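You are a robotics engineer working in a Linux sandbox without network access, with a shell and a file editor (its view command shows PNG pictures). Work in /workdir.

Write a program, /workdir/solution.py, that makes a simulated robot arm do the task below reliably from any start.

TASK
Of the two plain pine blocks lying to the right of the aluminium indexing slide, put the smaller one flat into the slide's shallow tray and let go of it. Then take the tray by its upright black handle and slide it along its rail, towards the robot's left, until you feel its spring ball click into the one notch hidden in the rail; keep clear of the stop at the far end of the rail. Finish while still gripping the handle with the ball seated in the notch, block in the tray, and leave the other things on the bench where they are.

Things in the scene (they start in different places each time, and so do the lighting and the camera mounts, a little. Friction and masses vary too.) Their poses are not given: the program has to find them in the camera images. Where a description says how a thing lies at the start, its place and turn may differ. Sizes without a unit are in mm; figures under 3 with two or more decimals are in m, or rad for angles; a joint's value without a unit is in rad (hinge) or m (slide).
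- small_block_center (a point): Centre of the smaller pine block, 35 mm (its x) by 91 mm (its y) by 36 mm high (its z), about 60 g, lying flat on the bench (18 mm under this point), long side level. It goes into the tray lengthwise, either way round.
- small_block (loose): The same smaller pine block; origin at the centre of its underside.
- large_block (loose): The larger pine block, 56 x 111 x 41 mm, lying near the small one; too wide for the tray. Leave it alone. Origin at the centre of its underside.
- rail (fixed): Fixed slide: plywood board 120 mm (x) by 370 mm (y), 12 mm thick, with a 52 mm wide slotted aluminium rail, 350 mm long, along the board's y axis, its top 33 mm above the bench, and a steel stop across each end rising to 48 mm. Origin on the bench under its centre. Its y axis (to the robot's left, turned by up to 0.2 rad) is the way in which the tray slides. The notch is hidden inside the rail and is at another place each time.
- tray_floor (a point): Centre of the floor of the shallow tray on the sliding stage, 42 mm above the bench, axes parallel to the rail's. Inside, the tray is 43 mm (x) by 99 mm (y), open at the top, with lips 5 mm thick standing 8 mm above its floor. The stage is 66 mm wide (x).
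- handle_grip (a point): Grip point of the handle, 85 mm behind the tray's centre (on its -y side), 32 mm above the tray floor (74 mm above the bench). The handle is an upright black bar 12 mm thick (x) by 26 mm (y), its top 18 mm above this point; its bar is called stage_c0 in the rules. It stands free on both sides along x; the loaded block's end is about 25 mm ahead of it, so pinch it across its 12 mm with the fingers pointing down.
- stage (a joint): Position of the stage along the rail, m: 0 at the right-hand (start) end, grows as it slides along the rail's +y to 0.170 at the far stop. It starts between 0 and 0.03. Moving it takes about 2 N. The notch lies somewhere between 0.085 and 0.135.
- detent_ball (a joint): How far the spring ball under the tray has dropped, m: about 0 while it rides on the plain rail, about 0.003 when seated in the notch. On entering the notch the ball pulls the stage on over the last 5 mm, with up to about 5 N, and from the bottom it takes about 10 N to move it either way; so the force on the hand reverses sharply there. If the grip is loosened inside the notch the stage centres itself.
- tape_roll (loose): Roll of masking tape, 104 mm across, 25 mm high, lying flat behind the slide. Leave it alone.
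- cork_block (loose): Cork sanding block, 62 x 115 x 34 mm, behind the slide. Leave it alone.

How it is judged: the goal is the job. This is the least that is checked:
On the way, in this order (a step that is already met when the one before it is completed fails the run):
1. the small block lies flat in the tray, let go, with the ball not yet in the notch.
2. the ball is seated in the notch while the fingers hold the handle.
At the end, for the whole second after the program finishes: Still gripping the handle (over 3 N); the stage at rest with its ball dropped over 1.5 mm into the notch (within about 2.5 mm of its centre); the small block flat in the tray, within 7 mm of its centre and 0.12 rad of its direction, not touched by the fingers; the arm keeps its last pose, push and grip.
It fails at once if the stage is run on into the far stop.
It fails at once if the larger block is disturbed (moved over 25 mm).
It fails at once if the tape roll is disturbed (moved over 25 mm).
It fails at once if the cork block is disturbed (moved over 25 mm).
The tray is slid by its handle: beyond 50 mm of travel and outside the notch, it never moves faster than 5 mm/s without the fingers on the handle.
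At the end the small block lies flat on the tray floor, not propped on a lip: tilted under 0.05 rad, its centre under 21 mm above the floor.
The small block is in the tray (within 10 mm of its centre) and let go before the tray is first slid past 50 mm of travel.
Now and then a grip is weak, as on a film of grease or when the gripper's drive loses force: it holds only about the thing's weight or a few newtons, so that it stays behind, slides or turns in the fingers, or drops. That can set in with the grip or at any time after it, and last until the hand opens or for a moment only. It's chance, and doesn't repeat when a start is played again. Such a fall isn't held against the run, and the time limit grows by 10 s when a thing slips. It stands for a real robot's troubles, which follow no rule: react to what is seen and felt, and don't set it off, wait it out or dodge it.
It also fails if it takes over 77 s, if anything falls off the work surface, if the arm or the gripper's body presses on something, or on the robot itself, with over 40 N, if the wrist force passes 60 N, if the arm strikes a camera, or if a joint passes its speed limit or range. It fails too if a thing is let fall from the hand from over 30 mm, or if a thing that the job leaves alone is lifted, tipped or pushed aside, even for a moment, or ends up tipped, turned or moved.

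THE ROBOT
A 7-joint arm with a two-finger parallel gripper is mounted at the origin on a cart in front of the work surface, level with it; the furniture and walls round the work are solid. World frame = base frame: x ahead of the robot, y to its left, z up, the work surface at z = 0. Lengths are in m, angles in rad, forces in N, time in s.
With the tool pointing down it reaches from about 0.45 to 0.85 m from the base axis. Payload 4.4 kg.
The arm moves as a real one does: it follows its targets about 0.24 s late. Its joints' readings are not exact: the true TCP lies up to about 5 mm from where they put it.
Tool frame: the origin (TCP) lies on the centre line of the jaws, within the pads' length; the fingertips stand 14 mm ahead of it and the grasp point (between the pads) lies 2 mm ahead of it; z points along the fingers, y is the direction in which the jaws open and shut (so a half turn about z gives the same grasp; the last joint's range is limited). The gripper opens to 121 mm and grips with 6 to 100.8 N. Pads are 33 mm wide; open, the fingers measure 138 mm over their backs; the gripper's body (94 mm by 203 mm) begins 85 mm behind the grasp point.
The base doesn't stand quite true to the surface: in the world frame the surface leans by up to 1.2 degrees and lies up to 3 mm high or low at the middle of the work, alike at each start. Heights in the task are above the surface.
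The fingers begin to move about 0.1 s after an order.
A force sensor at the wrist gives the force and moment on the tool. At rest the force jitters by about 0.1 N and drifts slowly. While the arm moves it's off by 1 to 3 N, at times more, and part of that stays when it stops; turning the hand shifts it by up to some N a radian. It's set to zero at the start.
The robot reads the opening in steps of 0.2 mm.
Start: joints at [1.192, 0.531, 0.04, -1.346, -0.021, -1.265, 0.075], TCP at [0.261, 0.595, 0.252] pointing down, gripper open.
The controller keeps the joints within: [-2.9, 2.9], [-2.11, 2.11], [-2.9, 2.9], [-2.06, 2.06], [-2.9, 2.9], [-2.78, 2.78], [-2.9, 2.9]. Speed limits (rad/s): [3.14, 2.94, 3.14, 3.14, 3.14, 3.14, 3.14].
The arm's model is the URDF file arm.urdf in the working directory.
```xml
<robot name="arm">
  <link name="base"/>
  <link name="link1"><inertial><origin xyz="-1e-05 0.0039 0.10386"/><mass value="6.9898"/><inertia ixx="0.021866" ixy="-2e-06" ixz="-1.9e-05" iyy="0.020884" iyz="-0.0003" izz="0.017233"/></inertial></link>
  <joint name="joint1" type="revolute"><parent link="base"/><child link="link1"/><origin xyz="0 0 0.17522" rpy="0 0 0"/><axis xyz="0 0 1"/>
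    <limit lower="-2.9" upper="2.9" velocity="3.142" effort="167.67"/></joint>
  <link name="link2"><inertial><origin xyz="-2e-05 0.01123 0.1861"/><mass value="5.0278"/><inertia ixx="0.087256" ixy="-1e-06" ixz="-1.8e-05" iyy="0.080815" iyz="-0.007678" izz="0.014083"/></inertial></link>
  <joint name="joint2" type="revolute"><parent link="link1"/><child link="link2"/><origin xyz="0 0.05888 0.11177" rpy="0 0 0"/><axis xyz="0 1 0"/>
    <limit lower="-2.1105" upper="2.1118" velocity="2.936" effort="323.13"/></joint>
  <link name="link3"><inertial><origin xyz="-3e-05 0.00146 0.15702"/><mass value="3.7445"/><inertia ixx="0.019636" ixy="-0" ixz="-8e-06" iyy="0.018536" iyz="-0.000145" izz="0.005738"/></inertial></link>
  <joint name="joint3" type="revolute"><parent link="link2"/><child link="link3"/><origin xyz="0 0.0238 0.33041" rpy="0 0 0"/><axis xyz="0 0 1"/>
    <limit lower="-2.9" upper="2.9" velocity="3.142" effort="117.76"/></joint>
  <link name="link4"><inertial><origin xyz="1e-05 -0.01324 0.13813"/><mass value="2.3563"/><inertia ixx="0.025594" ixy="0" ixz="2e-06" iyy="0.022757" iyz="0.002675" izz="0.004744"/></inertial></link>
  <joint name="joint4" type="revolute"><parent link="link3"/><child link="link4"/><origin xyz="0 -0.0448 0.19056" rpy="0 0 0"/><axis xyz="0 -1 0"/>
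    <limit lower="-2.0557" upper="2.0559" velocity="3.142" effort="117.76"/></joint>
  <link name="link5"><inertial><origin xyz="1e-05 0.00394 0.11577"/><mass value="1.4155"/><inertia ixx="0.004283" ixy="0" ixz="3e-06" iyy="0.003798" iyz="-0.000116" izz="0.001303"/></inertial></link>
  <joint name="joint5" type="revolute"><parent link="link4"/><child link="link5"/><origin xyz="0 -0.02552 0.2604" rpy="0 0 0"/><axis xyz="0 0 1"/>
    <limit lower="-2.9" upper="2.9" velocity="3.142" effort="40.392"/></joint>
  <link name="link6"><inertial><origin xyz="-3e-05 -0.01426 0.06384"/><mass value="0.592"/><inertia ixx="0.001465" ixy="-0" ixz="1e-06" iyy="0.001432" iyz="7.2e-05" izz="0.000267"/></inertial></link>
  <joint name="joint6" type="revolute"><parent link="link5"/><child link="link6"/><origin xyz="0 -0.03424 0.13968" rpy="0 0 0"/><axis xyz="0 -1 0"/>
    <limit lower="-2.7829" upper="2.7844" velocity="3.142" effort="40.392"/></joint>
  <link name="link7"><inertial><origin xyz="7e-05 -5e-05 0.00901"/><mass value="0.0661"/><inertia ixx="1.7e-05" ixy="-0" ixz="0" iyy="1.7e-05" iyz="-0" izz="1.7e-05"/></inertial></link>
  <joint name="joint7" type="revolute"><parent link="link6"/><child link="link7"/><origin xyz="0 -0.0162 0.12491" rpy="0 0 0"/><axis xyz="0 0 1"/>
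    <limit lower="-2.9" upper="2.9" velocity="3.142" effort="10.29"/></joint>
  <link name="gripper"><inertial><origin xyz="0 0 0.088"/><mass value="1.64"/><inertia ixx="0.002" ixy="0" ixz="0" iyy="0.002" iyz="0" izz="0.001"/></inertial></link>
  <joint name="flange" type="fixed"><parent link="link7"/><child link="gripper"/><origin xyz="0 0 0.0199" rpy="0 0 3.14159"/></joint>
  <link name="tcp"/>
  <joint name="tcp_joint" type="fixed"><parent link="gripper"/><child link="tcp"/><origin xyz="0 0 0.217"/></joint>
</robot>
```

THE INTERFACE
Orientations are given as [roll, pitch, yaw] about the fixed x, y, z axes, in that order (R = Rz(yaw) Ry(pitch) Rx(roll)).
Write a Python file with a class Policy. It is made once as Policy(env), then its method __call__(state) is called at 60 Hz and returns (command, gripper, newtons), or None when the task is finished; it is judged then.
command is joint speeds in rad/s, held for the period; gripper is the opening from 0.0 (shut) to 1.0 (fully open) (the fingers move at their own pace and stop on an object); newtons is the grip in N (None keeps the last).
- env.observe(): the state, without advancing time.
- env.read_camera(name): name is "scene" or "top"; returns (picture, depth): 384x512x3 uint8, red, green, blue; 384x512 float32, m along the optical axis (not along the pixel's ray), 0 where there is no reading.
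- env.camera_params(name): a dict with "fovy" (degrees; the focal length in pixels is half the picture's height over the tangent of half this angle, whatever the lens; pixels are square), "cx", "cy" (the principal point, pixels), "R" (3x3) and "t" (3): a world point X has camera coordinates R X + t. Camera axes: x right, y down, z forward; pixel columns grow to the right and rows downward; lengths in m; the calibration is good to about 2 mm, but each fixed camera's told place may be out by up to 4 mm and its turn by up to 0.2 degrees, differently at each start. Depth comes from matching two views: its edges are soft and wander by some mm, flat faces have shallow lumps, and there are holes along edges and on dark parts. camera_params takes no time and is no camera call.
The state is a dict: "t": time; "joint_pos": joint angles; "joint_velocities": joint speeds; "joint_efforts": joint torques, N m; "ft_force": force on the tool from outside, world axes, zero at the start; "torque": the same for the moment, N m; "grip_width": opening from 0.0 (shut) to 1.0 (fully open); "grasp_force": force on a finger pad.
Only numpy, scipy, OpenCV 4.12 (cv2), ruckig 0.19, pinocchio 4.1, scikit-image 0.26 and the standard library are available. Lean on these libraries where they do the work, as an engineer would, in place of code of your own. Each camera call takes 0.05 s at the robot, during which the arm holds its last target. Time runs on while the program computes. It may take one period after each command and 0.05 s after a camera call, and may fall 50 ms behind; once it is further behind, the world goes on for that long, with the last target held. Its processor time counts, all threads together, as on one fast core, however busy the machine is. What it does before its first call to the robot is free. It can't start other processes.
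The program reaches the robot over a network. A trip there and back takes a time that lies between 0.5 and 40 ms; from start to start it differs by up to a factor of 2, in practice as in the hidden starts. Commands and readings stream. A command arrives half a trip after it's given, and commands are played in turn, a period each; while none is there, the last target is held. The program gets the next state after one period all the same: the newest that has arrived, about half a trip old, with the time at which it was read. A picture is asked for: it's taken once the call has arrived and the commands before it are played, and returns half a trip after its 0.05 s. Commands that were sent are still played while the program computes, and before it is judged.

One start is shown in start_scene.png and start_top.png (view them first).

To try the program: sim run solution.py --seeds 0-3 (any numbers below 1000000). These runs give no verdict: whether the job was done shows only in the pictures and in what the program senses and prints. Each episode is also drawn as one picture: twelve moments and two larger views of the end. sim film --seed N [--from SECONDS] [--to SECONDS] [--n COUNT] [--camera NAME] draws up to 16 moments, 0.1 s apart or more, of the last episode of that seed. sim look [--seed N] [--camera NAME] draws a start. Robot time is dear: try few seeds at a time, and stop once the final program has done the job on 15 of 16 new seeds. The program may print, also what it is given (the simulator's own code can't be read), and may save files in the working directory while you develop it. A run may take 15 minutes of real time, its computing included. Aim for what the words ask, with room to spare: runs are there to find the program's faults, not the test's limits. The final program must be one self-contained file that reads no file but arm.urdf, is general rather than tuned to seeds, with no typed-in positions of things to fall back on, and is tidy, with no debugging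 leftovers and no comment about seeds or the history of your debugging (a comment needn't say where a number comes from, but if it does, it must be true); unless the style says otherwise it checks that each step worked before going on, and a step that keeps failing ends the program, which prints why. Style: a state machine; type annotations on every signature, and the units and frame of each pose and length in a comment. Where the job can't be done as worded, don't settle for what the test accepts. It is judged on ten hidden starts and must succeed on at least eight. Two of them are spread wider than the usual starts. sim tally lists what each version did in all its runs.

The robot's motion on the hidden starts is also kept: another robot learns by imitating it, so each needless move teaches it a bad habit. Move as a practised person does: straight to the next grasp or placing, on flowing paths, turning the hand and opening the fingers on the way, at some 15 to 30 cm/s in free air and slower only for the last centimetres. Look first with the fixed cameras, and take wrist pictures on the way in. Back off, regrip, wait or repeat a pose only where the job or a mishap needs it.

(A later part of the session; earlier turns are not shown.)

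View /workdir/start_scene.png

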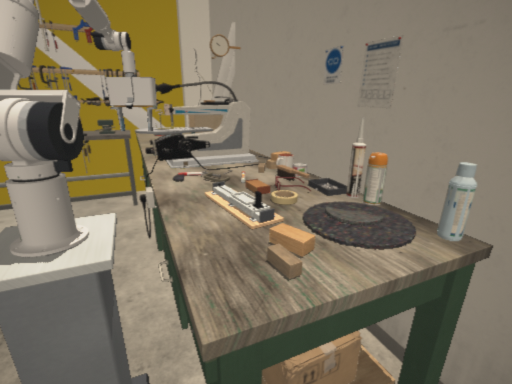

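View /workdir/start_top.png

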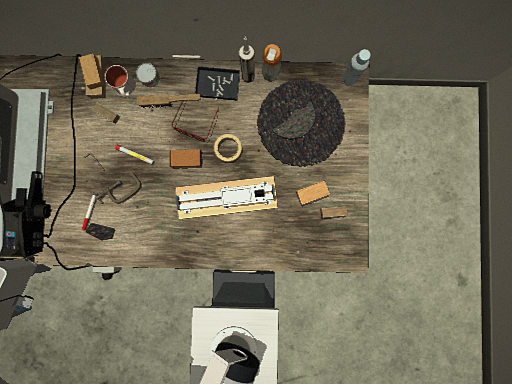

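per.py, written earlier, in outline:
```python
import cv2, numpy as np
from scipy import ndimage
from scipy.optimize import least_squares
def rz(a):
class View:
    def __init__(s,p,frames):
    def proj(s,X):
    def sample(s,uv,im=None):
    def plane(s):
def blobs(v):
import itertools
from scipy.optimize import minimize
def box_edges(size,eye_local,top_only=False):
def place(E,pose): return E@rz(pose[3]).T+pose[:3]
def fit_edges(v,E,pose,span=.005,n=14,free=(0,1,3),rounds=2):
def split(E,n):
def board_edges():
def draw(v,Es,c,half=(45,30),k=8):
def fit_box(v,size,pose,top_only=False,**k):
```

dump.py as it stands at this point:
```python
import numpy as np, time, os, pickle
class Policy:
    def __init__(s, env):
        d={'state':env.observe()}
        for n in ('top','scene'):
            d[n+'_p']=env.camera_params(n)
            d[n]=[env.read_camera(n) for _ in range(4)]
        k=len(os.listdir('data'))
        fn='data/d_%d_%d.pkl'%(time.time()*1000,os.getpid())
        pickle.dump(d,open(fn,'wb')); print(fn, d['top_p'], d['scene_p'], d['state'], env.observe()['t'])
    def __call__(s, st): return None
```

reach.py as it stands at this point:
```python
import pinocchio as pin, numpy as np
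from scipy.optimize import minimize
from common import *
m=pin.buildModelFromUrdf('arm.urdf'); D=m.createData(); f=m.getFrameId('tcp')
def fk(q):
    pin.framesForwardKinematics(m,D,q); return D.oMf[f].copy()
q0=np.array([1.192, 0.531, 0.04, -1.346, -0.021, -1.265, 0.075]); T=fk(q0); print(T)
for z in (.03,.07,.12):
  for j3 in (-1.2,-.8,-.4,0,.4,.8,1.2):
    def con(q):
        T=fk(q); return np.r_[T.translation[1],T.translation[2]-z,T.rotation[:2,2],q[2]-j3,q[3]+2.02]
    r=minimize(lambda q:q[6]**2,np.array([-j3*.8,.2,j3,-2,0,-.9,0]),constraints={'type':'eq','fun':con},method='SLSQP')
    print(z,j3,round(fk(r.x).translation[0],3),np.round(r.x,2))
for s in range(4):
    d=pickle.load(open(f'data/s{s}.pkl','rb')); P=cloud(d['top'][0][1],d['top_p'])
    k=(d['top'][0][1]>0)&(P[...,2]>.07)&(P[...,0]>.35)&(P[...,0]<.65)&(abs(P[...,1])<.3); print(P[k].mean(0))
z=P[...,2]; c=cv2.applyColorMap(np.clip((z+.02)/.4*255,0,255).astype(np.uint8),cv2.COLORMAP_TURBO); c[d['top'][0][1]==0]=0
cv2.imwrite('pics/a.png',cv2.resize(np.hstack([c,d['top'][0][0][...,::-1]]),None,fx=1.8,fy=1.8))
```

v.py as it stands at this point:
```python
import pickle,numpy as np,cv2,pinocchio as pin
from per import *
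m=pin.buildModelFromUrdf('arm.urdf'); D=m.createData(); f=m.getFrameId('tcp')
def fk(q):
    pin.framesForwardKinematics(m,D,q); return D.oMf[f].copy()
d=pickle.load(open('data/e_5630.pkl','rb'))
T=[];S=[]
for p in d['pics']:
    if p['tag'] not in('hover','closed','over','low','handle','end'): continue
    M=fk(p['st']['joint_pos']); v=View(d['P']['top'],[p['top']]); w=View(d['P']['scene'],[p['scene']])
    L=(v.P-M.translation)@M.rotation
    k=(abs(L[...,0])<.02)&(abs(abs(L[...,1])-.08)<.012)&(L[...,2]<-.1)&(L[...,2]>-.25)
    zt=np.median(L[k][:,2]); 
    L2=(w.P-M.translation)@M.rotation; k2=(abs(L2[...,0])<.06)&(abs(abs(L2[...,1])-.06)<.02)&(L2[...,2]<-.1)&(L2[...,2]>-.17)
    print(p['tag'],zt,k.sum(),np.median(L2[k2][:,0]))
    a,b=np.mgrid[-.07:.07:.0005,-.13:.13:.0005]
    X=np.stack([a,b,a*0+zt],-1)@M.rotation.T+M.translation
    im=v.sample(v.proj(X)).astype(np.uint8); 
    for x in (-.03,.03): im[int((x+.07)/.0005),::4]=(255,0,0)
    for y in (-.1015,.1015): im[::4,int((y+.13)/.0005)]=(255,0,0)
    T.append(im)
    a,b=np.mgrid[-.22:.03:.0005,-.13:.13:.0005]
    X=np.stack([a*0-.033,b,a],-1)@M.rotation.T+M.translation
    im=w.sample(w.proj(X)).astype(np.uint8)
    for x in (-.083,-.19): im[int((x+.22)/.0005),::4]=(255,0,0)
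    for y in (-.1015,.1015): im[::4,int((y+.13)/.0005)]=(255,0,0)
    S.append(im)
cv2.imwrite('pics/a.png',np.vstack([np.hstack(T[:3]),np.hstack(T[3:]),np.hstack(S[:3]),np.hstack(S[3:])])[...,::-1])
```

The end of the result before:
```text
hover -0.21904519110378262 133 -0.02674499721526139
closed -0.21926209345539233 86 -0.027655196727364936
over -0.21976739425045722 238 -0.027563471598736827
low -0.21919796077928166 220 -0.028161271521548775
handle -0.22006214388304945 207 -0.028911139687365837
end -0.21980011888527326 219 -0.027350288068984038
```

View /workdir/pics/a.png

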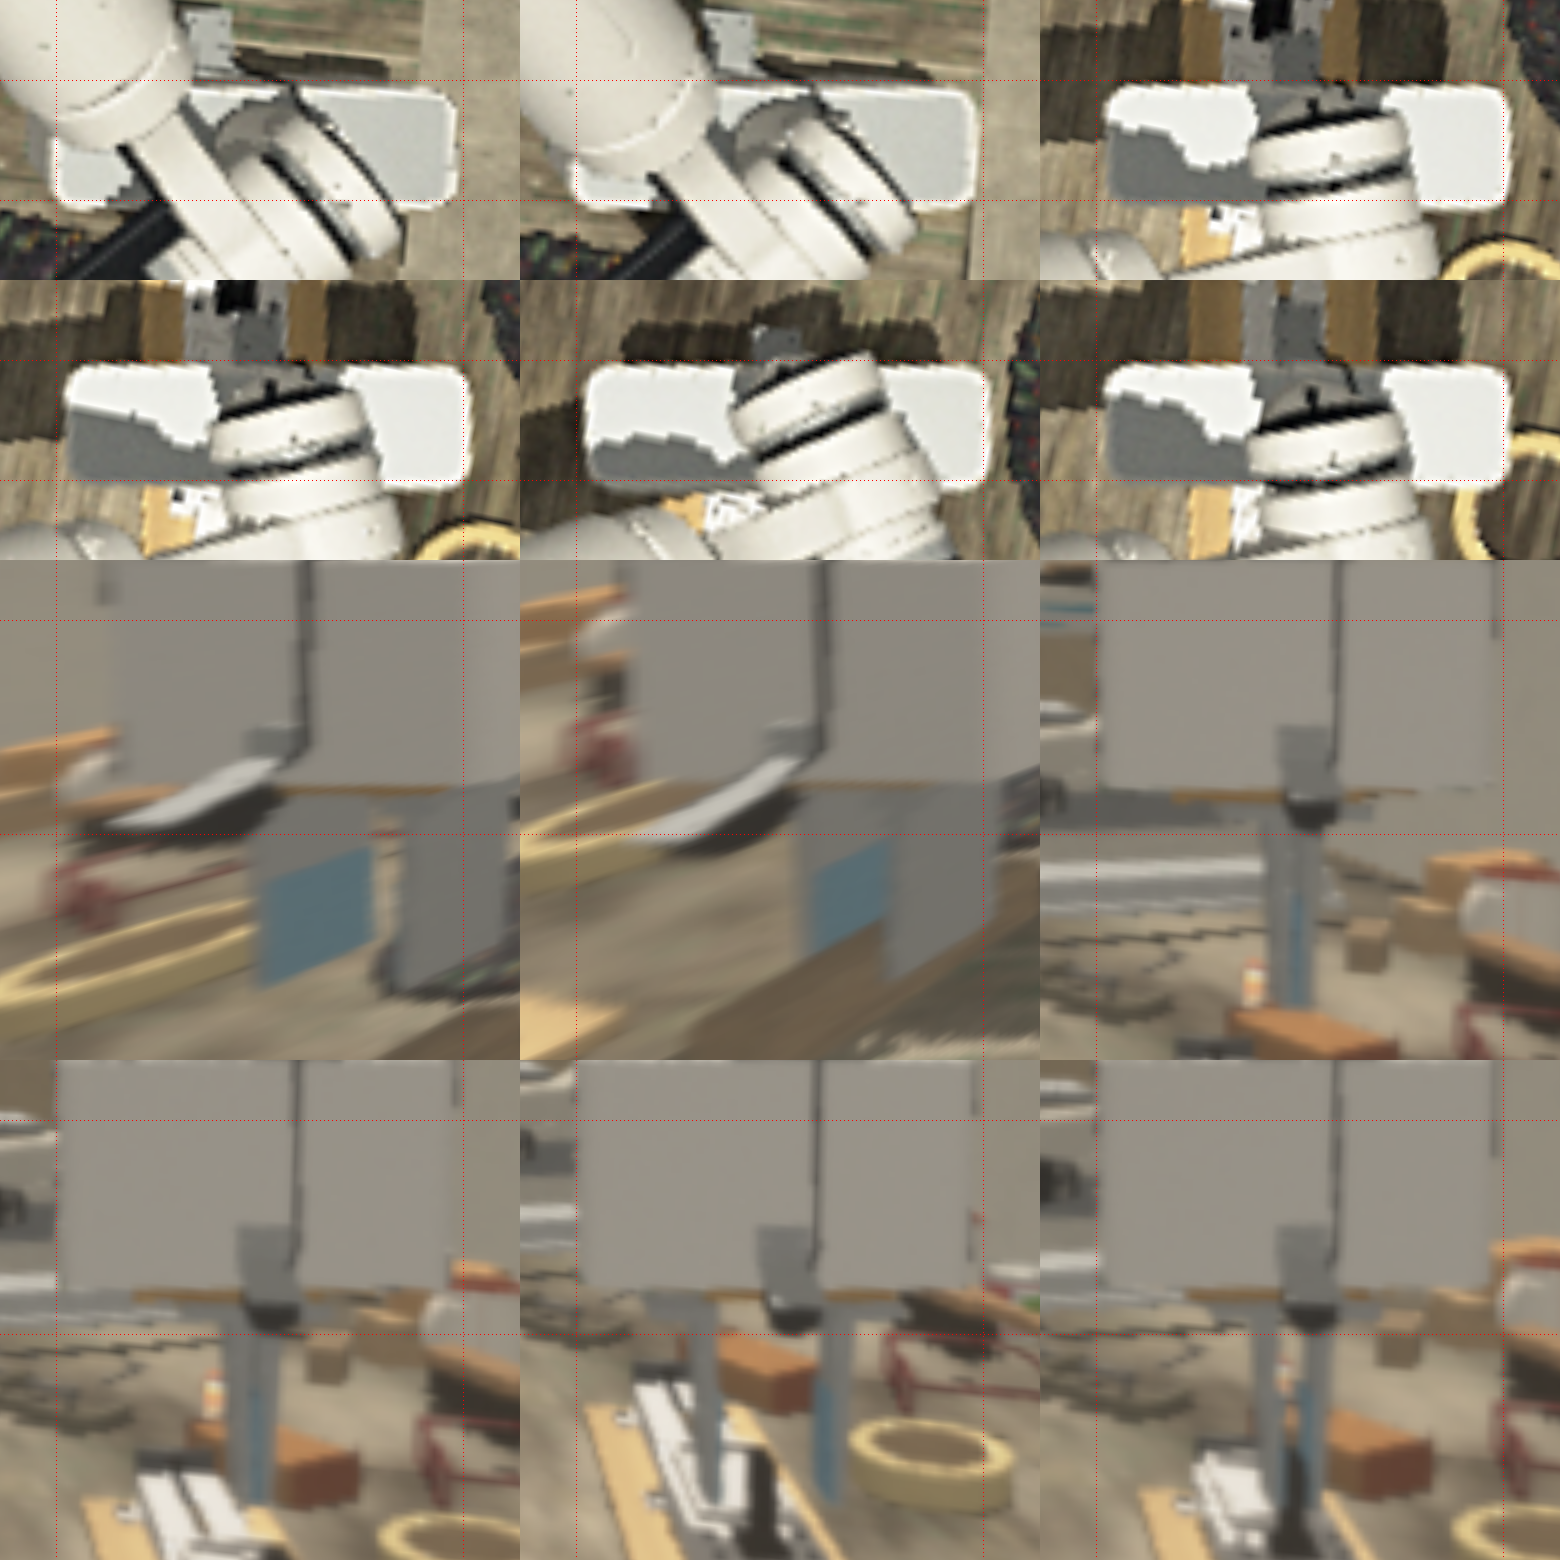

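```bash
cd /workdir; cat > dump.py <<'E'
import numpy as np, time, os, pickle
class Policy:
    def __init__(s, env):
        d={}
        for n in ('top','scene'):
            d[n+'_p']=env.camera_params(n)
            d[n]=[env.read_camera(n) for _ in range(2)]
        fn='data/d_%d_%d.pkl'%(time.time()*1000,os.getpid())
        pickle.dump(d,open(fn,'wb')); print(fn)
    def __call__(s, st): return None
E
sim run dump.py --seeds 4-19 > o.txt; awk '/^seed [0-9]+: /{s=$2; sub(":","",s)} /data\/d_/{print "mv",$1,"data/s" s ".pkl"}' o.txt | sh; ls data
cat > v.py <<'E'
from per import *
import pickle,time
np.set_printoptions(precision=4,suppress=True,linewidth=150)
rows=[];A=[];full=[]
for s in range(20):
    d=pickle.load(open(f'data/s{s}.pkl','rb'))
    v=View(d['top_p'],d['top'][:2]); v.plane()
    r0,s0,l0=find(v)
    r=fit_edges(v,board_edges(),r0,span=.008)
    ys=np.arange(-.16,-.03,.0005); X=np.stack(np.broadcast_arrays(np.linspace(-.008,.008,5)[:,None],ys[None],.05),-1)
    g=v.sample(v.proj(place(X,r))).mean((0,2)); dark=g<(g.min()+np.percentile(g,80))/2
    lab,_=ndimage.label(dark); k=lab==lab[ndimage.uniform_filter1d(g,60).argmin()]; hy=(ys[k][0]+ys[k][-1])/2
    e=(v.eye-r[:3])@rz(r[3])
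    print(s,r,s0,'%.4f %.4f slope %.3f'%(hy,ys[k][-1]-ys[k][0],(hy-e[1])/e[2]), 'plane',v.B[:2,2],v.o[2]-(v.B[0,2]*.55).round(4))
    a,b=np.mgrid[-.065:.065:.00025,-.07:.17:.00025]
    A.append(v.sample(v.proj(place(np.stack([a,b+hy,a*0+.046],-1),r))))
    full.append(d['top'][0][0][120:280,150:390])
cv2.imwrite('pics/a.png',np.mean(A,0).astype(np.uint8)[...,::-1])
cv2.imwrite('pics/b.png',cv2.resize(np.vstack([np.hstack(full[i:i+4]) for i in range(0,20,4)]),None,fx=1.8,fy=1.8)[...,::-1])
E
python3 v.py
```

View /workdir/pics/a.png

View /workdir/pics/b.png

```text
e_5630.pkl
s0.pkl
s1.pkl
s10.pkl
s11.pkl
s12.pkl
s13.pkl
s14.pkl
s15.pkl
s16.pkl
s17.pkl
s18.pkl
s19.pkl
s2.pkl
s3.pkl
s4.pkl
s5.pkl
s6.pkl
s7.pkl
s8.pkl
s9.pkl
0 [ 0.5632 -0.0086  0.     -0.1942] [ 0.594  -0.311   0.      1.5153] -0.1342 0.0365 slope -0.066 plane [0.0118 0.0084] 0.008197780838924175
1 [0.4139 0.1156 0.     0.1779] [ 0.5176 -0.3248  0.     -0.3781] -0.1222 0.0355 slope 0.039 plane [0.011  0.0059] 0.003651799735766806
2 [ 0.5907  0.0685  0.     -0.163 ] [ 0.5426 -0.2012  0.      0.8412] -0.1207 0.0405 slope 0.014 plane [0.0104 0.0073] 0.011309197808304191
3 [ 0.5418  0.1347  0.     -0.1615] [ 0.4702 -0.3878  0.      0.6755] -0.1247 0.0345 slope 0.056 plane [0.0139 0.0122] 0.0022978952947627484
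4 [0.5081 0.1356 0.     0.054 ] [ 0.4088 -0.1995  0.     -0.573 ] -0.1190 0.0350 slope 0.050 plane [0.0151 0.0085] 0.00363580001380431
5 [ 0.5832  0.0913  0.     -0.0876] [ 0.5903 -0.2166  0.     -1.2744] -0.1195 0.0360 slope 0.024 plane [0.0141 0.0089] -0.008963569130467277
6 [ 0.4966 -0.0095  0.     -0.0497] [ 0.6241 -0.3294  0.     -0.2943] -0.1280 0.0360 slope -0.045 plane [0.0109 0.0101] 0.0027915645762759747
7 [ 0.4635  0.1457  0.     -0.1104] [ 0.4627 -0.3879  0.     -0.3074] -0.1305 0.0360 slope 0.035 plane [0.0096 0.0062] -0.0003479156360111403
8 [0.4169 0.0776 0.     0.1158] [ 0.5379 -0.4103  0.     -1.4502] -0.1395 0.0350 slope -0.009 plane [0.0129 0.0079] 0.005588865913556045
9 [0.4753 0.1439 0.     0.1104] [ 0.5752 -0.2621  0.     -0.5211] -0.1182 0.0355 slope 0.059 plane [0.0117 0.0085] 0.004791855966625761
10 [ 0.5174 -0.045   0.      0.0316] [ 0.5618 -0.3789  0.      0.1336] -0.1390 0.0360 slope -0.094 plane [0.0112 0.0056] -0.004004800228039592
11 [ 0.5813  0.0367  0.     -0.189 ] [ 0.4553 -0.3711  0.      0.427 ] -0.1285 0.0370 slope -0.013 plane [0.0131 0.009 ] 0.006342164815137889
12 [ 0.4317  0.019   0.     -0.1295] [ 0.5366 -0.259   0.     -1.2215] -0.1162 0.0345 slope -0.032 plane [0.0109 0.0074] -0.00015358106877489102
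13 [ 0.5033  0.0674  0.     -0.0974] [ 0.5021 -0.2854  0.     -1.2659] -0.1155 0.0350 slope 0.014 plane [0.0088 0.0089] -0.005354261567951935
14 [0.4207 0.0796 0.     0.1019] [ 0.5364 -0.2116  0.     -0.7072] -0.1430 0.0340 slope 0.000 plane [0.0115 0.009 ] 0.004913881952738425
15 [0.6225 0.0804 0.     0.0722] [ 0.4031 -0.2938  0.     -1.225 ] -0.1280 0.0360 slope 0.004 plane [0.0126 0.0062] -0.007512136837474422
16 [ 0.4457  0.1579  0.     -0.0631] [ 0.4859 -0.2661  0.     -0.863 ] -0.1340 0.0350 slope 0.060 plane [0.0133 0.0116] 0.007449100861332893
17 [ 0.4338 -0.0561  0.     -0.0494] [ 0.4877 -0.3458  0.      0.709 ] -0.1195 0.0360 slope -0.098 plane [0.012  0.0083] 0.008864048793634335
18 [ 0.6301  0.118   0.     -0.1649] [ 0.357  -0.2936  0.      0.539 ] -0.1412 0.0345 slope 0.042 plane [0.0077 0.0053] -0.0057080884257288255
19 [ 0.5962  0.1126  0.     -0.1715] [ 0.4568 -0.3878  0.      0.8788] -0.1292 0.0355 slope 0.042 plane [0.0106 0.0056] -0.005916262639324107
```

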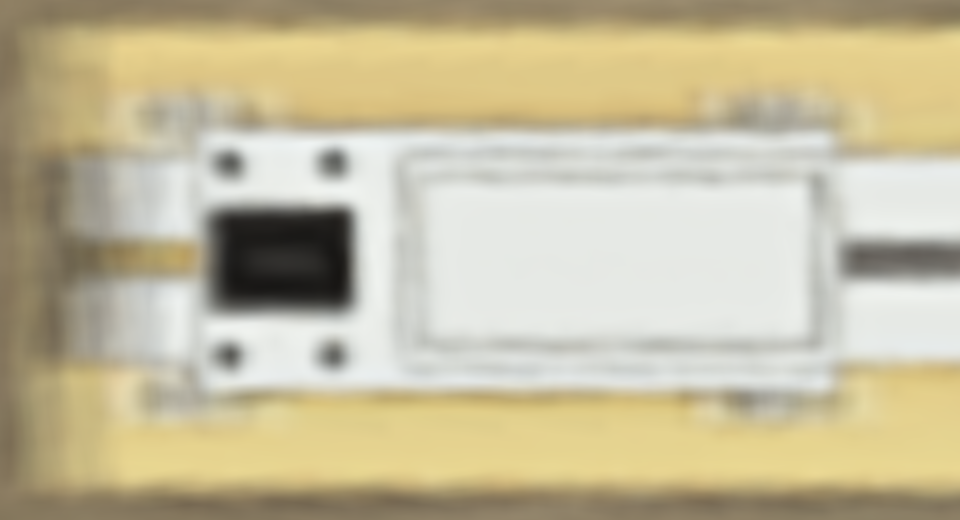

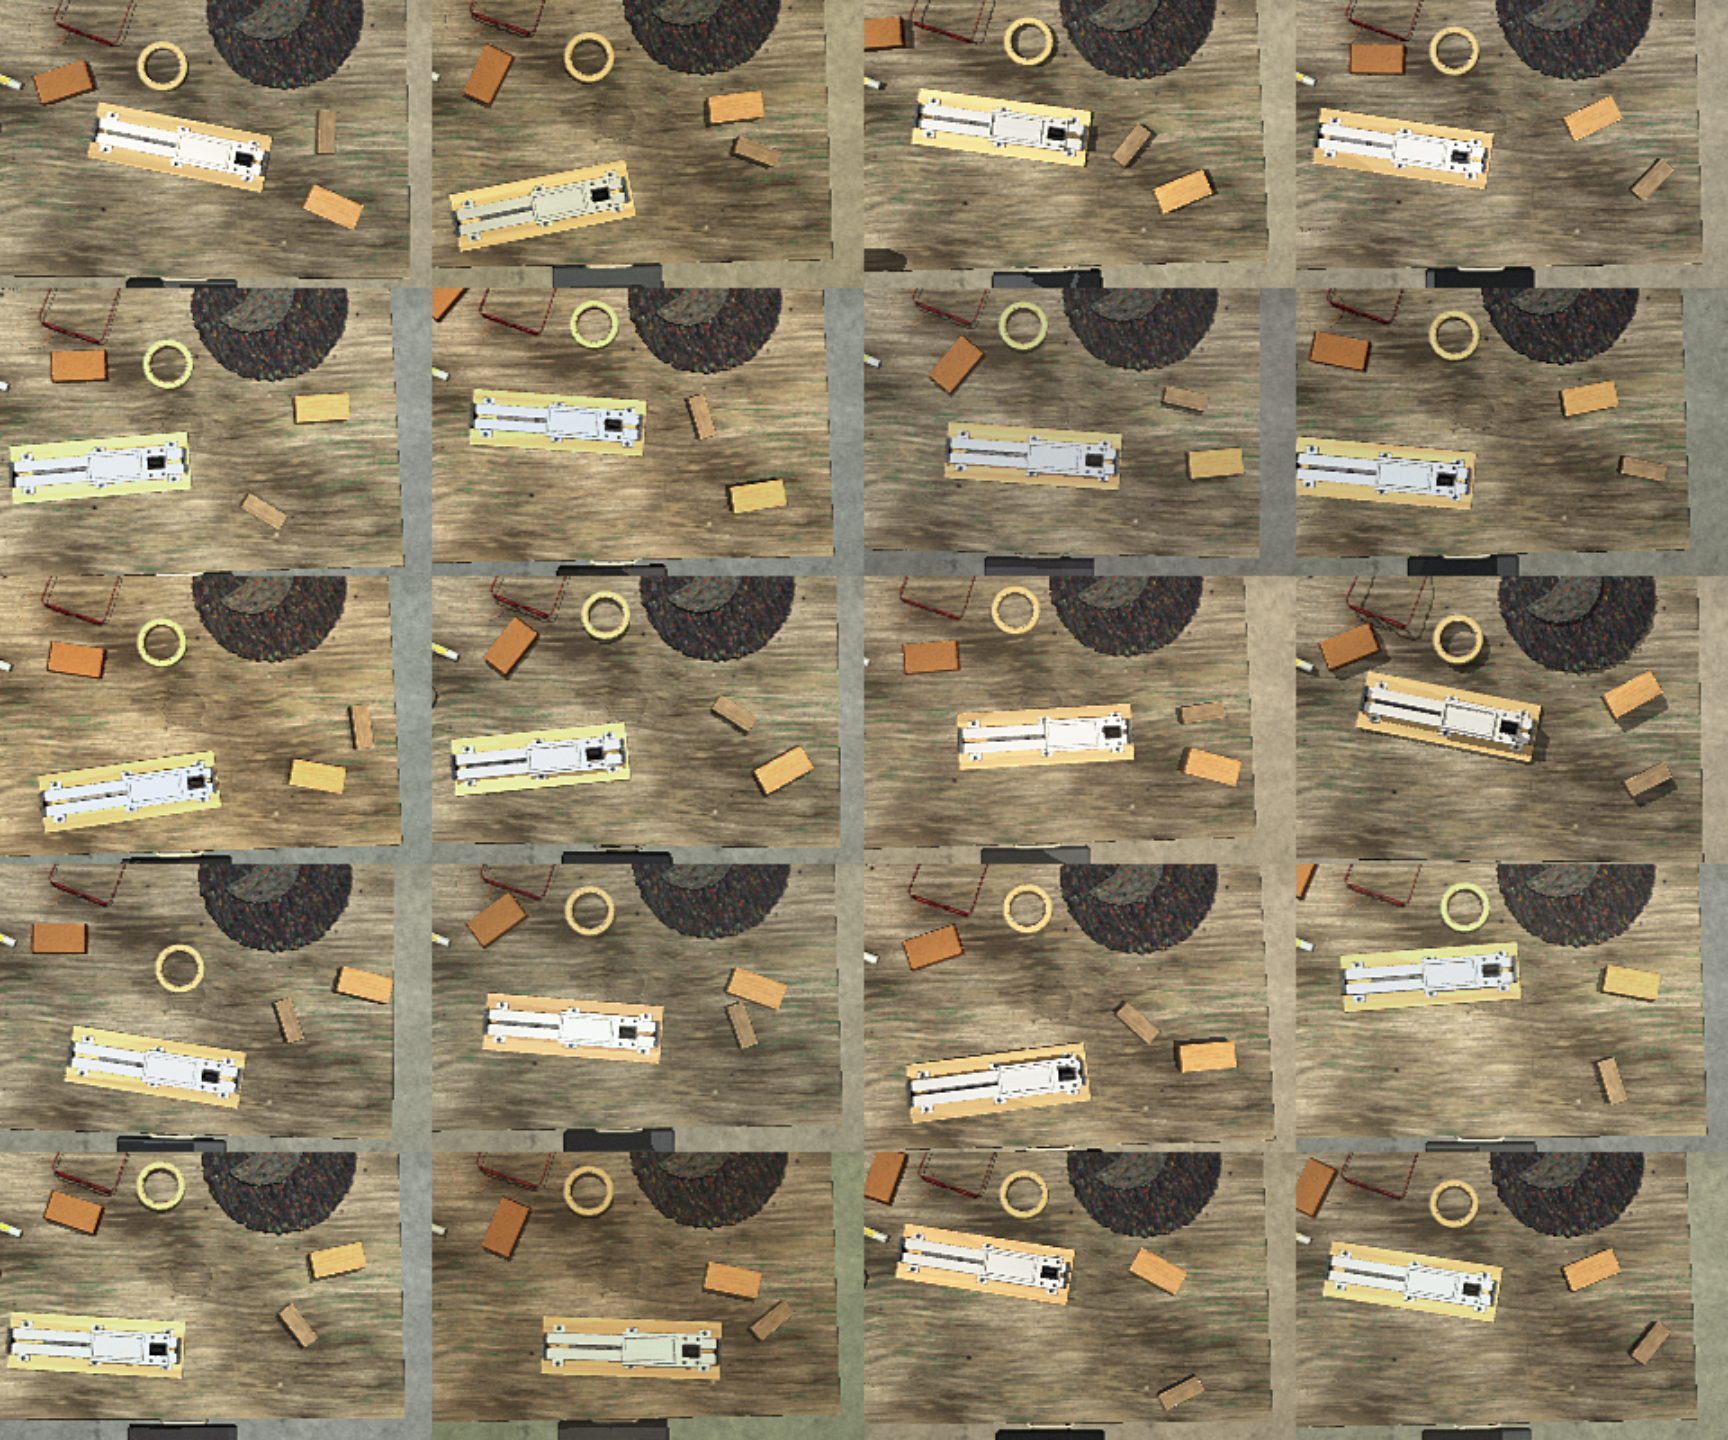

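```bash
cd /workdir; cat > v.py <<'E'
import pickle,numpy as np
from scipy.optimize import least_squares
d=pickle.load(open('data/e_5630.pkl','rb')); L=d['log']
t=np.array([x['t'] for x in L]); X=np.array([x['x'][:3] for x in L]); M=np.array([x['xm'][:3] for x in L])
tt=np.arange(t[0],18,.002); U=np.stack([np.interp(tt,t,X[:,k]) for k in range(3)],1)
from scipy.signal import lfilter
def sim(p):
    Y=np.stack([np.interp(tt-p[0],tt,U[:,k]) for k in range(3)],1)-U[0]
    for tau in p[1:]:
        a=np.exp(-.002/tau); Y=lfilter([1-a],[1,-a],Y,axis=0)
    return np.stack([np.interp(t[t<18],tt,Y[:,k]+U[0,k]) for k in range(3)],1)
r=least_squares(lambda p:(sim(p)-M[t<18]).ravel(),[.08,.1,.05],bounds=(.001,1)); print(r.x,np.std(r.fun))
for x in L:
    if 19.5<x['t']<19.95: print('%.3f %.2f %.2f'%(x['t'],x['x'][2]*1e3,x['xm'][2]*1e3),x['ft_force'].round(1))
from per import *
import per
np.set_printoptions(precision=1,suppress=True,linewidth=150)
def fit_signed(v,E,pose,feat,span=.005):
    pose=pose.copy(); s=np.linspace(.12,.88,12)[None,:,None]; X=E[:,:1]*(1-s)+E[:,1:]*s; k=np.arange(-4,4.01,.25)
    for r in range(2):
        uv=v.proj(place(X,pose)); dd=uv[:,-1]-uv[:,0]; ln=np.linalg.norm(dd,axis=1); n=np.c_[-dd[:,1],dd[:,0]]/ln[:,None]
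        c=v.proj(place(E.mean((0,1)),pose)); n*=np.sign(((c-uv.mean(1))*n).sum(1))[:,None]
        prof=(v.sample(uv[:,:,None]+k[None,None,:,None]*n[:,None,None])@feat).reshape(8,6,-1).mean(1)
        g=ndimage.gaussian_filter1d(prof,2,axis=1,order=1); g=np.sign(g)*(np.sqrt(abs(g)+.5)-.5**.5)*np.repeat(ln,2)[:,None]
        J=[]
        for f,h in ((0,1e-4),(1,1e-4),(3,1e-4/.045)):
            p=pose.copy(); p[f]+=h; J.append((((v.proj(place(X,p))-uv)*n[:,None]).sum(-1)/1e-4).reshape(8,6).mean(1))
        J=np.array(J); best=np.zeros(3)
        for sp in (span,span/5,span/25):
            G=best+np.array(list(itertools.product(np.linspace(-sp,sp,11),repeat=3))); off=G@J
            best=G[sum(np.interp(off[:,i],k,g[i]) for i in range(8)).argmax()]
        pose[[0,1,3]]+=best/[1,1,.045]; span=.002
    return pose
res=[];ims=[]
for s in range(20):
    d=pickle.load(open(f'data/s{s}.pkl','rb'))
    v=View(d['top_p'],d['top'][:2]); v.plane(); w=View(d['scene_p'],d['scene'][:2]); w.plane()
    r0,s0,l0=find(v); top=np.array([0,0,1.])
    lg=fit_signed(v,box_edges(LG,top,True),l0,np.array([1,0,-.7])); lg2,_=fit_box(w,LG,lg,span=.012); off=lg2-lg; off[3]=0
    sm2,E2=fit_box(w,SM,s0+off,span=.006); ref=sm2-off
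    c=[s0]+[fit_signed(v,box_edges(SM,top,True),s0,np.array(f)) for f in ([.33,.33,.33],[1,0,0],[1,0,-.7],[1,0,-1],[1,-.7,0])]
    e=np.array([np.r_[((x-ref)[:3]@rz(ref[3]))[:2]*1e3,(x-ref)[3]*100] for x in c]); res.append(e); print(s,e.ravel())
    ims.append(draw(v,[place(box_edges(SM,top,True),c[3])],s0[:3],(20,20)))
print(np.sqrt((np.array(res)**2).mean(0)))
cv2.imwrite('pics/a.png',np.vstack([np.hstack(ims[i:i+5]) for i in range(0,20,5)]))
E
python3 v.py
```

View /workdir/pics/a.png

```text
[0.13899501 0.1228641  0.001     ] 0.0004856717759322427
19.517 55.48 55.08 [-12.9   4.2  18.2]
19.533 55.83 55.08 [-13.    4.2  17.9]
19.550 56.32 55.08 [-13.    4.1  17.8]
19.567 56.98 55.08 [-12.9   4.   18.3]
19.583 57.81 55.08 [-12.8   4.2  18. ]
19.600 58.86 55.08 [-12.8   4.2  18.1]
19.617 60.12 55.08 [-12.8   4.2  17.9]
19.633 61.61 55.09 [-12.7   4.2  16.6]
19.650 63.32 55.11 [-12.7   3.6  14.6]
19.667 65.26 55.13 [-12.8   3.2  11. ]
19.683 67.40 55.16 [-12.2   2.9   6.7]
19.700 69.74 55.18 [-10.8   2.5   0.8]
19.717 72.24 55.22 [-9.7  2.1 -5.1]
19.733 74.88 55.27 [ -7.9   0.9 -12.4]
19.750 77.65 55.32 [ -6.1  -0.9 -21.7]
19.767 80.51 55.37 [ -4.1  -2.2 -31.5]
19.783 83.44 55.46 [ -1.6  -3.  -40.1]
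19.800 86.43 55.56 [  0.7  -3.6 -51.9]
19.817 89.44 55.72 [  1.8  -4.1 -57.9]
19.833 92.46 56.07 [  2.5  -3.6 -58.9]
19.850 95.45 56.63 [  4.3  -4.2 -61.3]
19.867 98.41 57.51 [  3.6  -4.9 -61.1]
19.883 101.30 58.72 [  4.   -2.8 -45.2]
19.900 104.10 60.74 [-3.4 -3.  -3.8]
19.917 106.80 63.16 [-2.3 -0.4 -1.4]
19.933 109.35 65.97 [-2.5  0.5 -2.7]
0 [ 2.1 -0.5  0.1  4.  -2.4  0.1  4.  -2.3  0.2  3.9 -2.3  0.6  4.  -1.4  0.2  3.9 -2.3  0.6]
1 [ 0.3 -0.   0.5 -0.6 -2.   0.5 -0.6 -1.9  0.5 -0.6 -1.8  0.5 -0.6 -1.6  0.5 -0.6 -1.8  0.5]
2 [-0.8  1.6 -3.7 -0.4 -0.4 -1.2 -0.4 -0.4 -1.2 -0.4 -0.3 -1.2 -0.4 -0.1 -1.2 -0.4 -0.4 -1.2]
3 [ -2.2  -2.6 -13.6  -0.1  -0.8  -3.9   0.2  -0.2  -3.   -0.   -0.4  -4.    0.    0.   -4.    0.3  -0.2  -2.3]
4 [ 1.5 -0.1 -1.6  0.6  1.7 -1.6  0.6  1.7 -1.6  0.6  2.5 -1.6  0.6  2.6 -1.7  0.6  2.2 -1.6]
5 [ 1.2  4.3 -0.2 -1.7  2.7 -5.  -1.7  2.7 -5.  -2.2  2.6 -2.7 -2.2  2.6 -2.7 -1.7  2.4 -0.3]
6 [ 3.4 -1.6 -7.3  1.7  1.2  2.6  1.8  1.6  2.4  1.7  1.2  2.6  1.7  1.6  2.6  1.7  1.2  2.6]
7 [ 0.3  0.5 -6.5  1.2  0.2  3.3  1.2  0.2  3.3  1.2  0.2  3.3  1.3  0.2  2.9  1.2  0.2  3.2]
8 [ 2.7 -0.8  0.  -0.1 -3.2 -4.9 -0.1 -3.  -4.9 -0.1 -1.2 -4.7 -0.  -1.1 -4.4 -0.2 -2.1 -4.9]
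9 [ 2.   0.4  3.6  0.2 -0.  -1.5  0.1 -0.  -1.4  0.1  0.7 -1.4  0.1  0.8 -1.4  0.1  0.7 -1.4]
10 [ 5.9 -1.5  2.3  1.2 -0.8  2.3  1.2 -0.7  2.3  2.1 -0.7  2.4  2.1 -0.7  2.3  2.1 -0.7  2.4]
11 [-0.3 -1.4 -1.4  0.2 -0.3  1.   0.2 -0.3  1.   0.2 -0.3  1.   0.6  0.1  3.   0.2 -0.3  1. ]
12 [ 0.5  1.7 -2.3 -0.5  0.7 -2.3 -0.5  0.7 -2.3 -0.5  0.7 -2.3 -0.5  0.8 -2.4 -0.5  0.7 -2.3]
13 [ 2.4  0.5 -4.5  0.1  0.9 -2.1  0.1  0.9 -2.1  0.1  1.3 -2.1 -0.2  1.4 -3.7  0.1  0.9 -2.1]
14 [ 1.1  0.6  5.8 -1.3  2.6 -1.5 -1.3  2.6 -1.5 -1.3  2.6 -1.5 -1.5  2.7 -0.6 -1.3  2.6 -1.5]
15 [ 1.4 -4.2  6.4 -0.5 -2.8  1.5 -0.5 -2.8  1.6 -0.6 -2.9  1.1 -0.9 -2.9 -0.8 -0.6 -2.9  1.1]
16 [ 1.6 -0.4  7.4  0.3 -1.   0.   0.3 -1.   0.   0.3 -0.9  0.  -0.1 -0.6  2.   0.2 -0.9  0.2]
17 [ 4.2 -3.2  2.2  3.6  0.5 -0.2  3.6  0.6 -0.3  3.6  0.6 -0.2  3.6  0.6 -0.2  3.6  0.7 -0.2]
18 [-0.2 -3.6 10.   0.  -1.3  2.7  0.  -1.3  2.7  0.5 -1.   0.2  0.2 -0.5  1.1  0.2 -1.2  1.7]
19 [-1.7 -3.1  1.1 -0.9 -1.2  0.6 -0.9 -1.2  0.6 -0.8 -1.2  1.1 -0.8 -1.1  1.1 -0.8 -1.2  1.1]
[[2.3 2.1 5.4]
 [1.4 1.6 2.4]
 [1.4 1.6 2.3]
 [1.5 1.5 2.1]
 [1.5 1.5 2.3]
 [1.5 1.5 2. ]]
```

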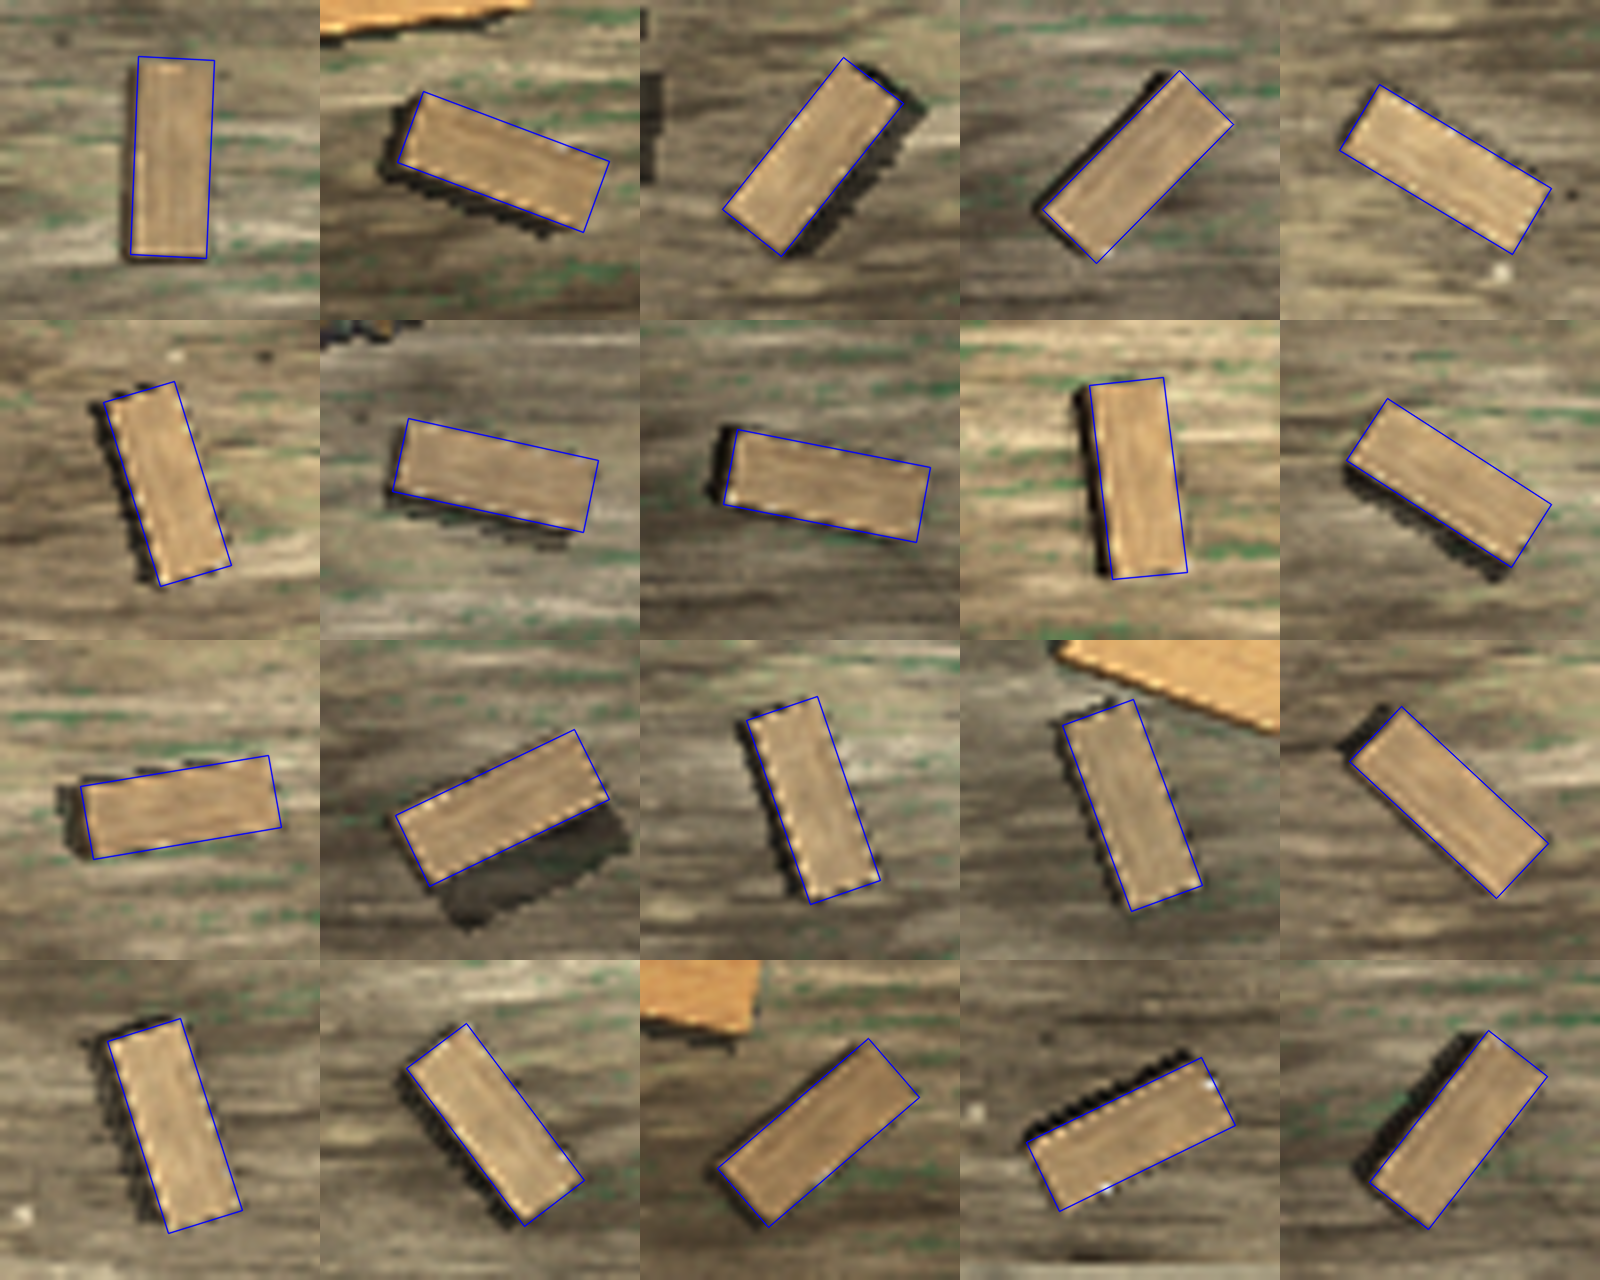

